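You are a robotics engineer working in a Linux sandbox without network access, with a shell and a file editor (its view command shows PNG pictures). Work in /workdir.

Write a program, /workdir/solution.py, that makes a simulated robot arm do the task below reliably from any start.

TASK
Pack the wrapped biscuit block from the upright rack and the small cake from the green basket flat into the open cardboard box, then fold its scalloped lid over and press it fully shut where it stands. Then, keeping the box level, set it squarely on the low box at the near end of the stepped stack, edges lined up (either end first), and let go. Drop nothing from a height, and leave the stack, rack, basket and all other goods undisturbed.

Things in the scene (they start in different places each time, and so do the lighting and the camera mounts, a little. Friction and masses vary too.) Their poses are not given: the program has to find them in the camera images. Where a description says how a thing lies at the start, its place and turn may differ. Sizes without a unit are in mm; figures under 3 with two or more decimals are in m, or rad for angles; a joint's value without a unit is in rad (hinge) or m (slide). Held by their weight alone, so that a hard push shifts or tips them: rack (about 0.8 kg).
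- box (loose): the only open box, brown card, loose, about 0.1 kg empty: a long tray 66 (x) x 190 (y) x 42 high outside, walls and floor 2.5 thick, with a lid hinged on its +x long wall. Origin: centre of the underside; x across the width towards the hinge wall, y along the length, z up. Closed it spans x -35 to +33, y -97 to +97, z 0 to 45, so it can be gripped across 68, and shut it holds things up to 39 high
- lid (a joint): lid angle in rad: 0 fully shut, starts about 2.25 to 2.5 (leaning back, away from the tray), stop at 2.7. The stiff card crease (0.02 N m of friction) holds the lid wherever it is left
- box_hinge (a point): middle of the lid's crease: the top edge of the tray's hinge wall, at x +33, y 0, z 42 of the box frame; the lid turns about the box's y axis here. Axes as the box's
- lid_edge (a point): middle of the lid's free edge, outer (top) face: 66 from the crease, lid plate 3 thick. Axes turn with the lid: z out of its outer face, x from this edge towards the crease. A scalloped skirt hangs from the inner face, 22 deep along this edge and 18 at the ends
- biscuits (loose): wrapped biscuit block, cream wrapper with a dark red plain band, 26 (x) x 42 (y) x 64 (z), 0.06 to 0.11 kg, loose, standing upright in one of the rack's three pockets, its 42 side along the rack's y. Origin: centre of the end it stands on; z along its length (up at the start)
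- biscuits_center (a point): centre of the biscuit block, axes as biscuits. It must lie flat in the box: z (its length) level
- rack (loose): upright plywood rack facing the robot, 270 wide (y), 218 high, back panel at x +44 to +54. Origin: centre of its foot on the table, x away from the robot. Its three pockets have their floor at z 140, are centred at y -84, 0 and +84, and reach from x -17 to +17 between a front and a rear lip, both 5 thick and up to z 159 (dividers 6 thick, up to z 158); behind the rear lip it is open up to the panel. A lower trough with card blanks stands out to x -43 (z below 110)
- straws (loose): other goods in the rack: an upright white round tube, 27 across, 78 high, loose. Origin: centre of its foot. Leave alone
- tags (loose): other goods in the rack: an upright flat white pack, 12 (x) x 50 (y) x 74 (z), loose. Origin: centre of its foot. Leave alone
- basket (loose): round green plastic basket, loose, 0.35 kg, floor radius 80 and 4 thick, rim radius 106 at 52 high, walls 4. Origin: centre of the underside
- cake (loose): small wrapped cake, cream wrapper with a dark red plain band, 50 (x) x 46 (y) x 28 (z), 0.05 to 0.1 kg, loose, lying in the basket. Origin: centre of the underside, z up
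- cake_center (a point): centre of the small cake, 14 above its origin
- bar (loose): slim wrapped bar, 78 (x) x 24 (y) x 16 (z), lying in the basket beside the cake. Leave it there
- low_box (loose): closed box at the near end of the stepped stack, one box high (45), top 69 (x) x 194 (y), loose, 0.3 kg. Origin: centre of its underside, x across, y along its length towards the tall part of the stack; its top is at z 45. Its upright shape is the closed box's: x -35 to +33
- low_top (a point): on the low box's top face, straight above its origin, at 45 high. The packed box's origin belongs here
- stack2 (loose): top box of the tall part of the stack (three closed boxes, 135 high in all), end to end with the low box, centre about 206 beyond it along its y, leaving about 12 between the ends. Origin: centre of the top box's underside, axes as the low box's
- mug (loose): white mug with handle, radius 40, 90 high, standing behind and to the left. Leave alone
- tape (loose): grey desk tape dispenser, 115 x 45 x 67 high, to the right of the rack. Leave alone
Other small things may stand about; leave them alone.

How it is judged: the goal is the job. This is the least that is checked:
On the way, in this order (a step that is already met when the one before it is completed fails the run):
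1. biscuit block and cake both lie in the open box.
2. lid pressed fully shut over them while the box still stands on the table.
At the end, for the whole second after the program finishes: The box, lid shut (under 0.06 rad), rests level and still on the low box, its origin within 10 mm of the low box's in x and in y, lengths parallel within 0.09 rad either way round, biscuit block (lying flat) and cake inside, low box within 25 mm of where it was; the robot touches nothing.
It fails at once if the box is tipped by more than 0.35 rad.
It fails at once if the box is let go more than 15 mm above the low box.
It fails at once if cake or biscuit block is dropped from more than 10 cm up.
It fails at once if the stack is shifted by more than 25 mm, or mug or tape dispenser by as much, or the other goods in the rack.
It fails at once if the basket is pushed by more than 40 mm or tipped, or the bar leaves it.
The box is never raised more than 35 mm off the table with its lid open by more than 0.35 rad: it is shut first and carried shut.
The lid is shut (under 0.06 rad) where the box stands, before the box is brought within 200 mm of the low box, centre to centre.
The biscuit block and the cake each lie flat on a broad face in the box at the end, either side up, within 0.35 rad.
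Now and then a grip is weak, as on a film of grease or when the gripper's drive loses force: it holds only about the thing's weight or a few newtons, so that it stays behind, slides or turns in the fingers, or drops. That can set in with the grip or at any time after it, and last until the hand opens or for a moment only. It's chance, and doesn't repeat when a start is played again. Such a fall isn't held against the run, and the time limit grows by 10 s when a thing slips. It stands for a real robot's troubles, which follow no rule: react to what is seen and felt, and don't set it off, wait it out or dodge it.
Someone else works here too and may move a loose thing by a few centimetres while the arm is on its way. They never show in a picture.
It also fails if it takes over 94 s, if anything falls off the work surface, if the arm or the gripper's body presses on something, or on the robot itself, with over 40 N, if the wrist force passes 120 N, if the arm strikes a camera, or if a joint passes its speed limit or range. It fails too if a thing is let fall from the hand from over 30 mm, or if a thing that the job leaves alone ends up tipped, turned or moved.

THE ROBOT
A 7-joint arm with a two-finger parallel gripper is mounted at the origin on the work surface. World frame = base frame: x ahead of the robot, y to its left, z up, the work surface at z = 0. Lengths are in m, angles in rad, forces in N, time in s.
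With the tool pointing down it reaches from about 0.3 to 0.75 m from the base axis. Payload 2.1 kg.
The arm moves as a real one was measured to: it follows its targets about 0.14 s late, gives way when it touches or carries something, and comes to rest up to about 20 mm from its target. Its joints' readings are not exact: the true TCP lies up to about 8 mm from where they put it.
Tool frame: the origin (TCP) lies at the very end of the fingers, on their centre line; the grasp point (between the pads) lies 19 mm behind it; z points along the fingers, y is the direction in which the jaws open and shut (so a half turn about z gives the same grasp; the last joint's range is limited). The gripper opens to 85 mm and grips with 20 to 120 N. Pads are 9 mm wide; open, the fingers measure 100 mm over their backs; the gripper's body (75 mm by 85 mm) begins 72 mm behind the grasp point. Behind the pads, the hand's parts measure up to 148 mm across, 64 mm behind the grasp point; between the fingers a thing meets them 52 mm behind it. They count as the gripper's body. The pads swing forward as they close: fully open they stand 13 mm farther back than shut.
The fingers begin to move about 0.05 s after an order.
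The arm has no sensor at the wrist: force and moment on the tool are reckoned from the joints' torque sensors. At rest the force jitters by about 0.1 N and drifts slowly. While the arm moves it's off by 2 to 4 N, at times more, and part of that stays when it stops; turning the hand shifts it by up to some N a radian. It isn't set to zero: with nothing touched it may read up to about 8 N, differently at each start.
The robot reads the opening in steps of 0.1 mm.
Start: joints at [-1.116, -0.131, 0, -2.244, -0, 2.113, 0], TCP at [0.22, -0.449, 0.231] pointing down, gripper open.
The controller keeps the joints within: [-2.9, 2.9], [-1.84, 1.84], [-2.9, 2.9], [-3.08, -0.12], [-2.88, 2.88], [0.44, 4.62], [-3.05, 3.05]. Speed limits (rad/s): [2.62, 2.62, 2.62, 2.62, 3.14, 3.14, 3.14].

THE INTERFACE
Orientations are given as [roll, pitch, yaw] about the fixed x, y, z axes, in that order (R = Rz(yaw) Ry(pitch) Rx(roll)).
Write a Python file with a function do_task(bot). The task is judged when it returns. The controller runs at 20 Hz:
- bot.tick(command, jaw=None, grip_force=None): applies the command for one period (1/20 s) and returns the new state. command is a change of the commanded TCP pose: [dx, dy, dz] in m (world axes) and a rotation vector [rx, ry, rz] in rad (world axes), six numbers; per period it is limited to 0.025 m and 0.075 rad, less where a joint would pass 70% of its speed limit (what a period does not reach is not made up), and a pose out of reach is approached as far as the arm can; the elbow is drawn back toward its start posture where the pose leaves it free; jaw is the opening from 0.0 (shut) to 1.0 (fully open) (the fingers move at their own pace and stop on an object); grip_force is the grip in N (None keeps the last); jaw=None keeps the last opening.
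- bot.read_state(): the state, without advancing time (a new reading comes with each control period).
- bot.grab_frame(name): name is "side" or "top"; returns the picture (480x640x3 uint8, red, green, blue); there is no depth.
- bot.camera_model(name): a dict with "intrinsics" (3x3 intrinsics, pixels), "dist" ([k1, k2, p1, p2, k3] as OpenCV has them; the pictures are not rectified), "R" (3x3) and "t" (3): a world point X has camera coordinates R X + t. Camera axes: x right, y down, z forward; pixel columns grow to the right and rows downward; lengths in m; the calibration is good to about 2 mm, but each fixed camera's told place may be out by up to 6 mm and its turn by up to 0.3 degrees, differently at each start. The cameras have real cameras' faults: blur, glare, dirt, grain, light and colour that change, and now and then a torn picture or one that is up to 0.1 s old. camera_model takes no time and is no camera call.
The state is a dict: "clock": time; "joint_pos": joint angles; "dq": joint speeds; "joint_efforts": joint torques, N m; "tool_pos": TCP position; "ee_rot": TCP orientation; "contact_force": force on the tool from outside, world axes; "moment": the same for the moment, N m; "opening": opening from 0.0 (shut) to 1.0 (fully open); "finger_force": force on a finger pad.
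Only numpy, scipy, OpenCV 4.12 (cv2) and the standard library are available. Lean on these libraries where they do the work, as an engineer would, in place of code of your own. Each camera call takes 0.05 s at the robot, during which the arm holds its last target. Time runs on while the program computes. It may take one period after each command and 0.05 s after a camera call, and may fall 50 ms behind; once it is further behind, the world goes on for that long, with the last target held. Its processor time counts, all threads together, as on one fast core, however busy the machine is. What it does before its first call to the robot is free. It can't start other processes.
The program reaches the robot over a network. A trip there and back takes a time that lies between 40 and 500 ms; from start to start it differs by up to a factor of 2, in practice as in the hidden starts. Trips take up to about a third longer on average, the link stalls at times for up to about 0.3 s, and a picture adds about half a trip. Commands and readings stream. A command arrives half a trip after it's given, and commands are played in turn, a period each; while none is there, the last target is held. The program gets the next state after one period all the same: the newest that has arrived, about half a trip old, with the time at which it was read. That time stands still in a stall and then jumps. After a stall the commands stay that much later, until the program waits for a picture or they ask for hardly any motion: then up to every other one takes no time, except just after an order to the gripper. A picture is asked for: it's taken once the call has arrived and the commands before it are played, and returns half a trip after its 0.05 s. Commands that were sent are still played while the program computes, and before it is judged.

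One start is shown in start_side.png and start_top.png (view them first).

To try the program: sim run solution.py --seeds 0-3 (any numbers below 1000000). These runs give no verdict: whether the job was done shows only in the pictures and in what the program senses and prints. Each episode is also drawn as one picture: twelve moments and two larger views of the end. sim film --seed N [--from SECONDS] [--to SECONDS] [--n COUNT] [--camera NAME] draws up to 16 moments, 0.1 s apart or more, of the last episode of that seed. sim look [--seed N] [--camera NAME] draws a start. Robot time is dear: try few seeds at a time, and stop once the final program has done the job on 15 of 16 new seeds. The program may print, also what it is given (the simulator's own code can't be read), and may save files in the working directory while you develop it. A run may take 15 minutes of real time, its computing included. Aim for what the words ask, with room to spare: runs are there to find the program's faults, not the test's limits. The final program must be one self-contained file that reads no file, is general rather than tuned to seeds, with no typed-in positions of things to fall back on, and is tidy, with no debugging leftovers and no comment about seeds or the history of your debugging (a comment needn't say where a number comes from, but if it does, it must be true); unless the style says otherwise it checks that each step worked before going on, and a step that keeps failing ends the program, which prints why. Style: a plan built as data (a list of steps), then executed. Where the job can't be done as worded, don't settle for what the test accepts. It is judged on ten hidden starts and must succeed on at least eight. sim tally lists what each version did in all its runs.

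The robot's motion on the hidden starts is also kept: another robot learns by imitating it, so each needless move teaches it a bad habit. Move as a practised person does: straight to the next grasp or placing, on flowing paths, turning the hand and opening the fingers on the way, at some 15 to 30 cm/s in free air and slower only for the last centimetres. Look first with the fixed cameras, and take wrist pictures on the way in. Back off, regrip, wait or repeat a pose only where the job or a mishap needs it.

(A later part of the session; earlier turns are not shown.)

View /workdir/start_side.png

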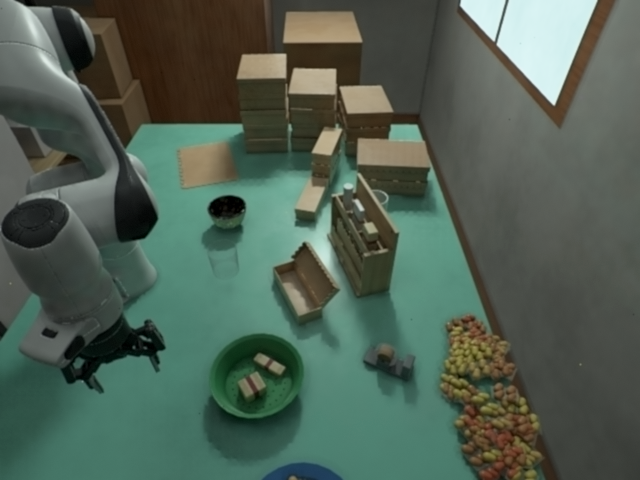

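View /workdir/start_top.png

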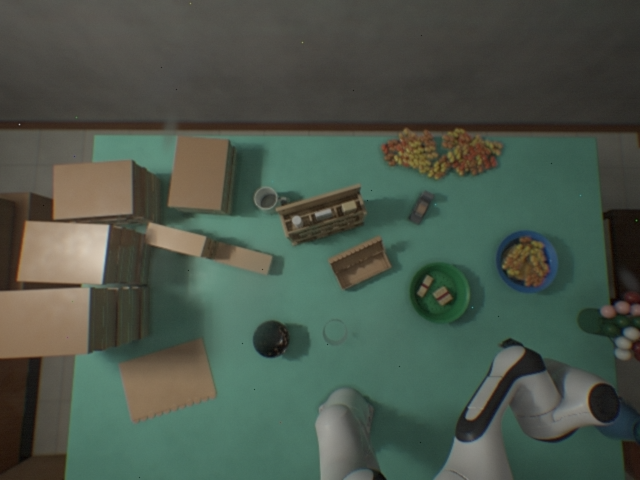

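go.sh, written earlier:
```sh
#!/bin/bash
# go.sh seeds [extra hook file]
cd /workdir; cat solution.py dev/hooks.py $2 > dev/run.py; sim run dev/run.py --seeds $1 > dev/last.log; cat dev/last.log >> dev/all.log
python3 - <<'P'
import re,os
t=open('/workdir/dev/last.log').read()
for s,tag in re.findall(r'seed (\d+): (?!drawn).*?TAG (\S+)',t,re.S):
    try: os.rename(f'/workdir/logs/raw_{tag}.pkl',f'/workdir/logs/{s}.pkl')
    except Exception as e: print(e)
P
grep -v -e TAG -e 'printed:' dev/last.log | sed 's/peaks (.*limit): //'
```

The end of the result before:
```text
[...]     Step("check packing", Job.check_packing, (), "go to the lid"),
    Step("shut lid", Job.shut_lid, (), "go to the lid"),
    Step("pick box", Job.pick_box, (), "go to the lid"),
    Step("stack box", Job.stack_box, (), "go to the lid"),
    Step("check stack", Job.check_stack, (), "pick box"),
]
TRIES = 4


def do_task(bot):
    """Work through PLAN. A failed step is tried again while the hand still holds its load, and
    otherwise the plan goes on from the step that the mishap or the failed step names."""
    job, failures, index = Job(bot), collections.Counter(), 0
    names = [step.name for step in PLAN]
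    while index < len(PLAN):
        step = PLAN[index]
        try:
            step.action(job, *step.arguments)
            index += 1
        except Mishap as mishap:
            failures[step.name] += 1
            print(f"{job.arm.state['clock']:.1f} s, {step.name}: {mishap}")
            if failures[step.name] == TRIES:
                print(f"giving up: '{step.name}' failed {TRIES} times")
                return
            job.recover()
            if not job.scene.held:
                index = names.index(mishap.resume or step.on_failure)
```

```bash
cd /workdir && sed -n 1040,1245p solution.py
```

```bash
cd /workdir && sed -n 370,495p solution.py; cat dev/t22.py; cat dev/go.sh; cat dev/final.log; sim tally | tail -30
```

```text
        if holder is self.rack:
            self.follow(self.rack)
            self.settle(goods, 18 * MM, 3 * MM, (0.0,))
            x, y, _ = self.rack.local(goods.frame[:3, 3])
            goods.put(self.rack.frame @ frame((np.clip(x, -2 * MM, 2 * MM), y, POCKET_FLOOR)))
            return
        if holder is self.box:
            self.follow(self.box)
        if holder is self.basket:
            # The bar shows better than the basket's rim whether the basket has been moved.
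            before = self.bar.pose.copy()
            self.follow_if_moved(self.bar)
            self.basket.pose[:2] += self.bar.pose[:2] - before[:2]
        self.follow(goods)

    def confirm_flat(self, goods):
        """Whether the goods are seen near where they were laid, and no other way up fits clearly better."""
        last, fits = goods.frame, []
        for up, angle in [(up, a) for up in goods.sizes[1:] for a in (0, np.pi / 2)] + [(goods.sizes[0], 0)]:
            goods.rest(up)
            goods.put(last @ spun(angle))
            fits.append(search(goods, self.views, lattice(24 * MM, 3 * MM), (-0.15, 0, 0.15), self.backdrop(goods)))
        return fits[-1] > max(FAIR_FIT, max(fits[:-1]) - 0.3)

    def follow_if_moved(self, thing):
        """Keep the pose of a thing that the arm may hide, unless it plainly lies elsewhere."""
        pose = thing.pose.copy()
        here = search(thing, self.views, others=self.backdrop(thing), thinning=1)
        if self.settle(thing, 45 * MM, 5 * MM, np.linspace(-0.2, 0.2, 5)) < max(here + 0.6, SURE_FIT):
            thing.pose = pose

    def find_goods(self, goods, radius):
        """Search round their last place for goods that may lie any way up. Returns the fit."""
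        centre, guesses, results = goods.frame[:3, 3], [], []
        for up, z in [(up, BOX_FLOOR) for up in goods.sizes] + [(goods.sizes[0], BOX_RIM - 6 * MM)]:
            goods.rest(up)
            goods.z = z
            guesses += [(up, pose, z) for _, pose in self.scan(goods, centre, radius, 6 * MM, yaws=8)[:2]]
        if goods is self.biscuits:
            pocket = apply(self.rack.frame, Y * self.pocket)
            guesses.append((goods.sizes[2], (*pocket[:2], self.rack.pose[2]), POCKET_FLOOR))
        for up, pose, z in guesses:
            goods.rest(up)
            goods.pose[:], goods.z = pose, z
            fit = self.settle(goods, 9 * MM, 3 * MM, (-0.13, 0, 0.13))
            results.append((fit + self.wrapped(goods)[0], up, goods.frame))
        fit, up, T = max(results, key=lambda r: r[0])
        goods.rest(up)
        goods.put(T)
        return fit

    def find_box(self):
        """Search round its last place for the box, on the table or the low box, its lid at any angle."""
        box, start, contents, results = self.box, self.box.pose.copy(), self.contents(self.box), []
        near_stack = np.linalg.norm(start[:2] - self.low_box.pose[:2]) < 0.15
        for z, lid in itertools.product((0.0, BOX_HEIGHT)[:1 + near_stack], {start[3], 0.0, 0.5, 1.0, 1.5, 2.0, 2.4}):
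            box.pose, box.z = np.r_[start[:3], lid], z
            self.settle(box, 90 * MM, 7 * MM, np.linspace(-0.5, 0.5, 9))
            fit = self.settle(box, 12 * MM, 3 * MM, np.linspace(-0.12, 0.12, 7))
            # Summed evidence errs towards an open lid, which is the safe side for shutting it.
            evidence = sum(Outline(box, view, self.backdrop(box)).evidence(STAY, 0.0)[0] for view in self.views)
            results.append((evidence, fit, z, box.pose))
        _, fit, box.z, box.pose = max(results, key=lambda r: r[0])
        if fit < SURE_FIT:
            box.pose, box.z = start, 0.0
        for goods, place in contents:
            goods.put(box.frame @ place)
        return fit


# ------------------------------------------------------------------ the job

GOODS_GRIP, BOX_GRIP = 40.0, 45.0
# The biscuit block and the fingers round it leave only 2 mm a side in the tray. So the hand takes
# it aslant near its top, sets its lower edge on the tray's floor at LEAN, and lets it settle flat.
# Low down, the tilt used at the rack would stretch the wrist straight.
RACK_TILT, TABLE_TILT, LEAN = 0.48, 0.25, 0.68
SPOT = 41 * MM
HOOK_REACH, PRESS_RADIUS = 24 * MM, 38 * MM
SLOW_ZONE = 12 * MM

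Grasp = collections.namedtuple("Grasp", "base hand width depth")
Grasp.__doc__ = """A way to hold goods. `base` is a frame on their underside with y along the jaws' axis,
`hand` the TCP in that frame, `width` their size between the jaws and `depth` their size along x."""
Hook = collections.namedtuple("Hook", "along tilt gap")
Hook.__doc__ = """A way to get a finger behind the lid: where along it, the hand's tilt, and the gap to its edge."""


def clearances(points, poses, solids):
    """How near to each solid the points, given in the tool frame, come in any of the poses."""
    points = np.concatenate([apply(T, points) for T in poses])
    return np.array([solid.clearance(points) for solid in solids])


class Job:
    """The steps that PLAN is made of. Each raises a Mishap if it did not work."""

    def __init__(self, bot):
        self.arm = Arm(bot)
        self.scene = Scene(bot, self.arm)
        self.grasp, self.way_out, self.seen_packed = None, [], set()

    # Getting about

    def leave(self, *shifts):
        """Note the way out of a tight place. It is blended into the next move."""
        self.way_out = [(shifted(self.arm.target, shift), BRISK) for shift in shifts]

    def travel(self, goal, jaw=None):
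        """Go by the way out and then to `goal`, no higher than what is in between requires."""
        arm, scene = self.arm, self.scene
        jaw = arm.jaw if jaw is None else jaw
        way_out, self.way_out = self.way_out, []
        start = way_out[-1][0] if way_out else arm.target
        points, solids = self.outline(arm.gap if scene.held else jaw), scene.obstacles()
        wanted = np.minimum(18 * MM, clearances(points, [start, goal], solids)) - 3 * MM
        line, routes = [between(start, goal, share) for share in np.linspace(0, 1, 9)], []
        for height in min(start[2, 3], goal[2, 3]) + np.arange(12) * 15 * MM:
            route = [start] + [shifted(T, Z * max(0, height - T[2, 3])) for T in line[1:-1]] + [goal]
            midway = [between(a, b, 0.5) for a, b in zip(route, route[1:])]
            lack = max(0, *(wanted - clearances(points, route + midway, solids)))
            routes.append((lack + 0.03 * height, route))
            if not lack:
                break
        route = min(routes, key=lambda r: r[0])[1]
        arm.move(*way_out, *((T, FAST, jaw) for T in route[1:]))

    def outline(self, gap):
        """Points on the hand and on what it holds, in the tool frame."""
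        held, points = self.scene.held, hand_points(gap)
        return np.r_[points, Solid(held.shape(), self.scene.grip).surface_points(20 * MM)] if held else points

    def awkwardness(self, pose):
        """How far the hand must turn to a pose, plus a cost for the last joint's limit and for the
        wrist's ledge hiding the fingers from the side camera."""
        twist = wrap(heading(pose) - np.arctan2(pose[1, 3], pose[0, 3]))
        facing = unit(pose[:2, 0] + pose[:2, 1]) @ unit(self.scene.cameras["side"].eye[:2] - pose[:2, 3])
        turning = np.linalg.norm(difference(pose, self.arm.target)[3:])
        return turning + 10 * max(0, abs(twist) - 2.3) + 3 * max(0, facing - 0.5)

    def look_for(self, thing):
        """Find a thing that slipped, was missed or was not seen, drawing back if the arm hides it."""
        arm, scene = self.arm, self.scene
        last, here = thing.frame, self.way_out[-1][0] if self.way_out else arm.target
        nearer = unit(last[:3, 3] * (1, 1, 0)) * 0.34 + Z * 0.18
        upright = turn(Z * heading(here)) @ DOWN
        for pose in (here, frame(nearer, upright), frame(turn(-Z * 0.6 * np.sign(nearer[1] + 0.1)) @ nearer, upright)):
            self.travel(pose)
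            scene.look(BOTH)
            if thing is scene.box:
                fit = scene.find_box()
            else:
                scene.follow(scene.box)
                fit = scene.find_goods(thing, 0.15)
            if fit > SURE_FIT:
                break
            thing.put(last)
        scene.require(thing, fit, SURE_FIT)

    def take_hold(self, thing, pose, width, force):
        self.arm.grasp(width, force)
        self.scene.held, self.scene.grip = thing, np.linalg.inv(pose) @ thing.frame

    def recover(self):
        """After a mishap: put back what is held weakly, note where a lost thing was, and get free."""
        arm, scene = self.arm, self.scene
        if arm.holding and not (arm.weak and arm.can_put_back):
            return
        if arm.holding:
            pose, arm.held_gap = shifted(arm.taken_at, arm.error), None
            arm.lower((shifted(pose, Z * min(SLOW_ZONE, arm.target[2, 3] - pose[2, 3])), CAREFUL),
                      (pose, CREEP), force=3, beyond=0)
            scene.held.lost = False
        elif scene.held:
            scene.held.put(arm.pose @ scene.grip)
            scene.held.z, scene.held.lost = 0.0, True
        if arm.jaw == 0:
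            arm.release(arm.gap + 14 * MM)
        scene.held = None
        self.way_out = self.way_out or [(arm.target @ frame(-Z * 45 * MM), BRISK)]

    # Packing the goods

    def survey(self):
        self.scene.survey()

    def packed(self, goods):
        return not goods.lost and goods.flat and goods.z < 10 * MM and self.scene.holder(goods) is self.scene.box

    def other(self, goods):
        return self.scene.cake if goods is self.scene.biscuits else self.scene.biscuits

    @staticmethod
    def opening(grasp):
        return min(grasp.width + 18 * MM, FULL_GAP)

    def choose_grasp(self, goods):
        """The grasp with room for the fingers that asks the least turning, now and on the way to the box."""
        options, solids = [], self.scene.obstacles(goods)
        for quarter in range(4):
            depth, width = goods.extent[[quarter % 2, 1 - quarter % 2]]
            base = goods.frame @ spun(quarter * np.pi / 2)
            if goods.flat and depth < 55 * MM:
                hand = frame(Z * (8 * MM - tip_setback(width)), DOWN)
                cost = abs(wrap(heading(base) - self.scene.box.pose[2]))
            elif not goods.flat and width > depth:
```

```text

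def hand_points(gap):
    """Points on the hand for keeping clear of things, with the fingers' roots taken wide."""
    pad, tip = gap / MM / 2, -tip_setback(gap) / MM
    roots = [strut((pad + 9, tip - 24), (pad + 25, tip - 64), 27, 9, spun(angle)) for angle in (0, np.pi)]
    return Solid(hand_blocks(gap) + roots + WRIST).surface_points(25 * MM)


class Hand(Thing):
    """The gripper as the joints place it. Its pose is the shift to where the cameras see it."""

    spacing = 4 * MM

    def __init__(self, reading, gap, error):
        super().__init__("gripper", hand_blocks(gap), error, warmth=0)
        self.reading = reading

    @property
    def frame(self):
        return shifted(self.reading, self.pose)


# ------------------------------------------------------------------ pictures

# How much larger than the green picture the red, green and blue ones are.
COLOUR_FRINGES = {"top": (0.002, 0.0, -0.0023), "side": (0.0, 0.0, 0.0)}
CAMERA_DOUBT = np.array([3 * MM] * 3 + [0.0025] * 3)
PIXEL_NOISE = 1.5


class Camera:
    def __init__(self, name, model):
        self.name, self.R = name, np.array(model["R"])
        self.K, self.dist = np.array(model["intrinsics"]), np.array(model["dist"])
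        self.eye = -self.R.T @ np.array(model["t"])
        self.correction = np.zeros(6)

    def correct(self, change):
        self.eye, self.R = self.eye + change[:3], self.R @ turn(-change[3:])
        self.correction += change

    def project(self, points, shifts=None):
        """Pixels of the points, or of the points moved by each shift. Searching needs this
        faster than cv2.projectPoints gives it."""
        x, y, z = np.moveaxis((points - self.eye) @ self.R.T, -1, 0).astype(np.float32, order="C")
        if shifts is not None:
            x, y, z = map(np.add.outer, (self.R @ shifts.T).astype(np.float32), (x, y, z))
        x, y = x / z, y / z
        if self.dist.any():
            k1, k2, p1, p2, k3 = self.dist.tolist()
            r2 = x * x + y * y
            scale = 1 + r2 * (k1 + r2 * (k2 + r2 * k3)) + 2 * p1 * y + 2 * p2 * x
            x, y = x * scale + p2 * r2, y * scale + p1 * r2
        (fx, _, cx), (_, fy, cy) = self.K[:2].tolist()
        return np.stack([fx * x + cx, fy * y + cy], -1)

    def pixel_size(self, points):
        return np.linalg.norm(points - self.eye, axis=-1) / self.K[0, 0]


def lookup(image, pixels):
    shape = pixels.shape[:-1] + image.shape[2:]
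    if not pixels.size:
        return np.zeros(shape, np.float32)
    grid = np.ascontiguousarray(pixels, np.float32).reshape(-1, pixels.shape[-2], 2)
    return cv2.remap(image, grid, None, cv2.INTER_LINEAR).reshape(shape)


def slopes(channels, blur):
    """Gradients of two channels: both along the columns, then both along the rows."""
    image = cv2.GaussianBlur(cv2.merge(channels), (0, 0), blur)
    return cv2.merge([cv2.Sobel(image, -1, du, dv, ksize=1, scale=0.5) for du, dv in ((1, 0), (0, 1))])


def across_edge(slope, normal):
    return (slope[..., 0] * normal[:, 0] + slope[..., 2] * normal[:, 1],
            slope[..., 1] * normal[:, 0] + slope[..., 3] * normal[:, 1])


class View:
    """One picture, prepared for matching. `clear` is 0 where the robot is in the way."""

    def __init__(self, camera, picture):
        self.camera = camera
        h, w = picture.shape[:2]
        channels = [c.astype(np.float32) + 8 for c in cv2.split(picture)]
        for i, spread in enumerate(COLOUR_FRINGES[camera.name]):
            if spread:
                shrink = cv2.getRotationMatrix2D(((w - 1) / 2, (h - 1) / 2), 0, 1 / (1 + spread))
                channels[i] = cv2.warpAffine(channels[i], shrink, (w, h), borderMode=cv2.BORDER_REPLICATE)
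        r, g, b = channels
        light = (r + g + g + b) / 4
        self.bright, self.warm, self.yellow = cv2.log(light), cv2.log(r / g), cv2.log(g / b)
        self.coarse, self.fine = slopes([self.bright, self.warm], 1.5), slopes([light, r - g], 0.6)
        self.level = cv2.blur(light, (7, 7))
        self.clear = np.ones((h, w), np.float32)

    def at(self, image, points):
        return lookup(image, self.camera.project(points))

    def hide(self, pixels, margin):
        hull = cv2.convexHull(np.round(pixels).astype(np.int32))
        cv2.fillConvexPoly(self.clear, hull, 0)
        cv2.polylines(self.clear, [hull], True, 0, margin)

    def hide_arm(self, links):
        for link, a, b, radius in ARM_COVER:
            ends = apply(links[link], [a, b])
            radii = 1.08 * radius / self.camera.pixel_size(ends)
            self.hide((self.camera.project(ends)[:, None] + radii[:, None, None] * CIRCLE[:, :2]).reshape(-1, 2), 1)

    def hide_solid(self, solid):
        for pixels in self.camera.project(solid.corners()):
            self.hide(pixels, 3)


class Outline:
    """The edges of a thing that a view shows, each of one of the kinds above."""

    def __init__(self, thing, view, others=(), thinning=1):
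        self.thing, self.view = thing, view
        eye, solid = view.camera.eye, thing.solid()
        points, along, parts = solid.edge_points(thing.spacing * thinning, eye)
        seen = (solid.cast(eye, points)[0] > 0.9996) & thing.crisp(points)
        points, along, parts, n = points[seen], along[seen], parts[seen], seen.sum()
        inward = unit(np.cross(points - eye, along)) * view.camera.pixel_size(points)[:, None]
from show import *
res={}
for s in (10,11,12,21,22,25,26,4,8,20,23,24,27):
    L=getlog(s); p0=scene(L,0).box.pose; o=[]; moved_=s in (8,20,23,24,27)
    sc=scene(L,3); sc.locate_hand((2,))
    for mode,d in (('lock',1e-4),):
        p=p0.copy(); t=''
        for i in (2,4,5):
            if s==4 and i>2: continue
            sc=scene(L,i,'before'); sc.locate_hand((2,)); sc.box.pose=p.copy()
            f=sc.settle(sc.box,.06,.005,np.linspace(-.3,.3,7)); p=sc.box.pose.copy(); e=(p-p0)*1e3; t+=' %5.2f[%5.1f %5.1f %3.0f %4.0f]'%(f,*e)
            if not moved_: res.setdefault(mode,[]).append(e)
        o.append(t)
    print('%2d'%s,' |'.join(o))
for m,e in res.items(): print(m,np.mean(e,0),np.std(e,0))
#!/bin/bash
# go.sh seeds [extra hook file]
cd /workdir; cat solution.py dev/hooks.py $2 > dev/run.py; sim run dev/run.py --seeds $1 > dev/last.log; cat dev/last.log >> dev/all.log
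python3 - <<'P'
import re,os
t=open('/workdir/dev/last.log').read()
for s,tag in re.findall(r'seed (\d+): (?!drawn).*?TAG (\S+)',t,re.S):
    try: os.rename(f'/workdir/logs/raw_{tag}.pkl',f'/workdir/logs/{s}.pkl')
    except Exception as e: print(e)
P
grep -v -e TAG -e 'printed:' dev/last.log | sed 's/peaks (.*limit): //'
seed 100: ran (29.95 s, 0.96 s of it while the program computed)
  peaks (forces smoothed over 0.04 s; joint_speed as a share of its limit): {'wrist_N': 14.38, 'joint_speed': 0.52}
  printed:
    done: the shut box is off the low box by +1.1 mm across, +0.5 mm along and +0.011 rad
seed 101: ran (29.16 s, 0.83 s of it while the program computed)
  peaks (forces smoothed over 0.04 s; joint_speed as a share of its limit): {'wrist_N': 11.11, 'joint_speed': 0.49}
  printed:
    done: the shut box is off the low box by +0.7 mm across, +1.3 mm along and +0.022 rad
seed 102: ran (28.22 s, 0.53 s of it while the program computed)
  peaks (forces smoothed over 0.04 s; joint_speed as a share of its limit): {'wrist_N': 13.36, 'joint_speed': 0.54}; upsets: ['box was moved 26 mm at 5.0 s']
  printed:
    done: the shut box is off the low box by +2.2 mm across, -0.2 mm along and +0.018 rad
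seed 103: ran (34.61 s, 1.71 s of it while the program computed)
  peaks (forces smoothed over 0.04 s; joint_speed as a share of its limit): {'wrist_N': 19.12, 'joint_speed': 0.6}; upsets: ['box was moved 18 mm at 5.5 s']
  printed:
    15.3 s, pack biscuits: the box is not to be seen (fit -0.06)
    done: the shut box is off the low box by +1.2 mm across, -1.0 mm along and -0.015 rad
seed 100 drawn, picture: /workdir/pics/film_47_100.png
seed 101 drawn, picture: /workdir/pics/film_47_101.png
seed 102 drawn, picture: /workdir/pics/film_47_102.png
seed 103 drawn, picture: /workdir/pics/film_47_103.png
4 run
versions 1-5: 23 runs
version 6, dev/run.py: 4 runs, on seeds 7-10; peak wrist force 17 N, highest fall 1 mm, largest shift of a thing to be left alone 2 mm
version 7, dev/run.py: 2 runs, on seeds 8,10; peak wrist force 12 N, highest fall 0 mm, largest shift of a thing to be left alone 0 mm
version 8, dev/run.py: 1 runs, on seeds 2; peak wrist force 8 N, highest fall 38 mm, largest shift of a thing to be left alone 0 mm
version 9, dev/run.py: 1 runs, on seeds 4; peak wrist force 16 N, highest fall 14 mm, largest shift of a thing to be left alone 0 mm
version 10, dev/run.py: 1 runs, on seeds 4; peak wrist force 11 N, highest fall 19 mm, largest shift of a thing to be left alone 0 mm
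version 11, dev/run.py: 1 runs, on seeds 11; peak wrist force 37 N, highest fall 36 mm, largest shift of a thing to be left alone 0 mm
version 12, dev/run.py: 4 runs, on seeds 20-23; peak wrist force 16 N, highest fall 0 mm, largest shift of a thing to be left alone 0 mm
version 13, dev/run.py: 1 runs, on seeds 12; peak wrist force 23 N, highest fall 14 mm, largest shift of a thing to be left alone 0 mm
version 14, dev/run.py: 4 runs, on seeds 24-27; peak wrist force 16 N, highest fall 0 mm, largest shift of a thing to be left alone 0 mm
version 15, dev/run.py: 1 runs, on seeds 26; peak wrist force 14 N, highest fall 0 mm, largest shift of a thing to be left alone 0 mm
version 16, solution.py as it stands: 4 runs, on seeds 100-103; peak wrist force 19 N, highest fall 0 mm, largest shift of a thing to be left alone 0 mm
version 17, dev/run.py: 1 runs, on seeds 103; peak wrist force 18 N, highest fall 0 mm, largest shift of a thing to be left alone 0 mm
```

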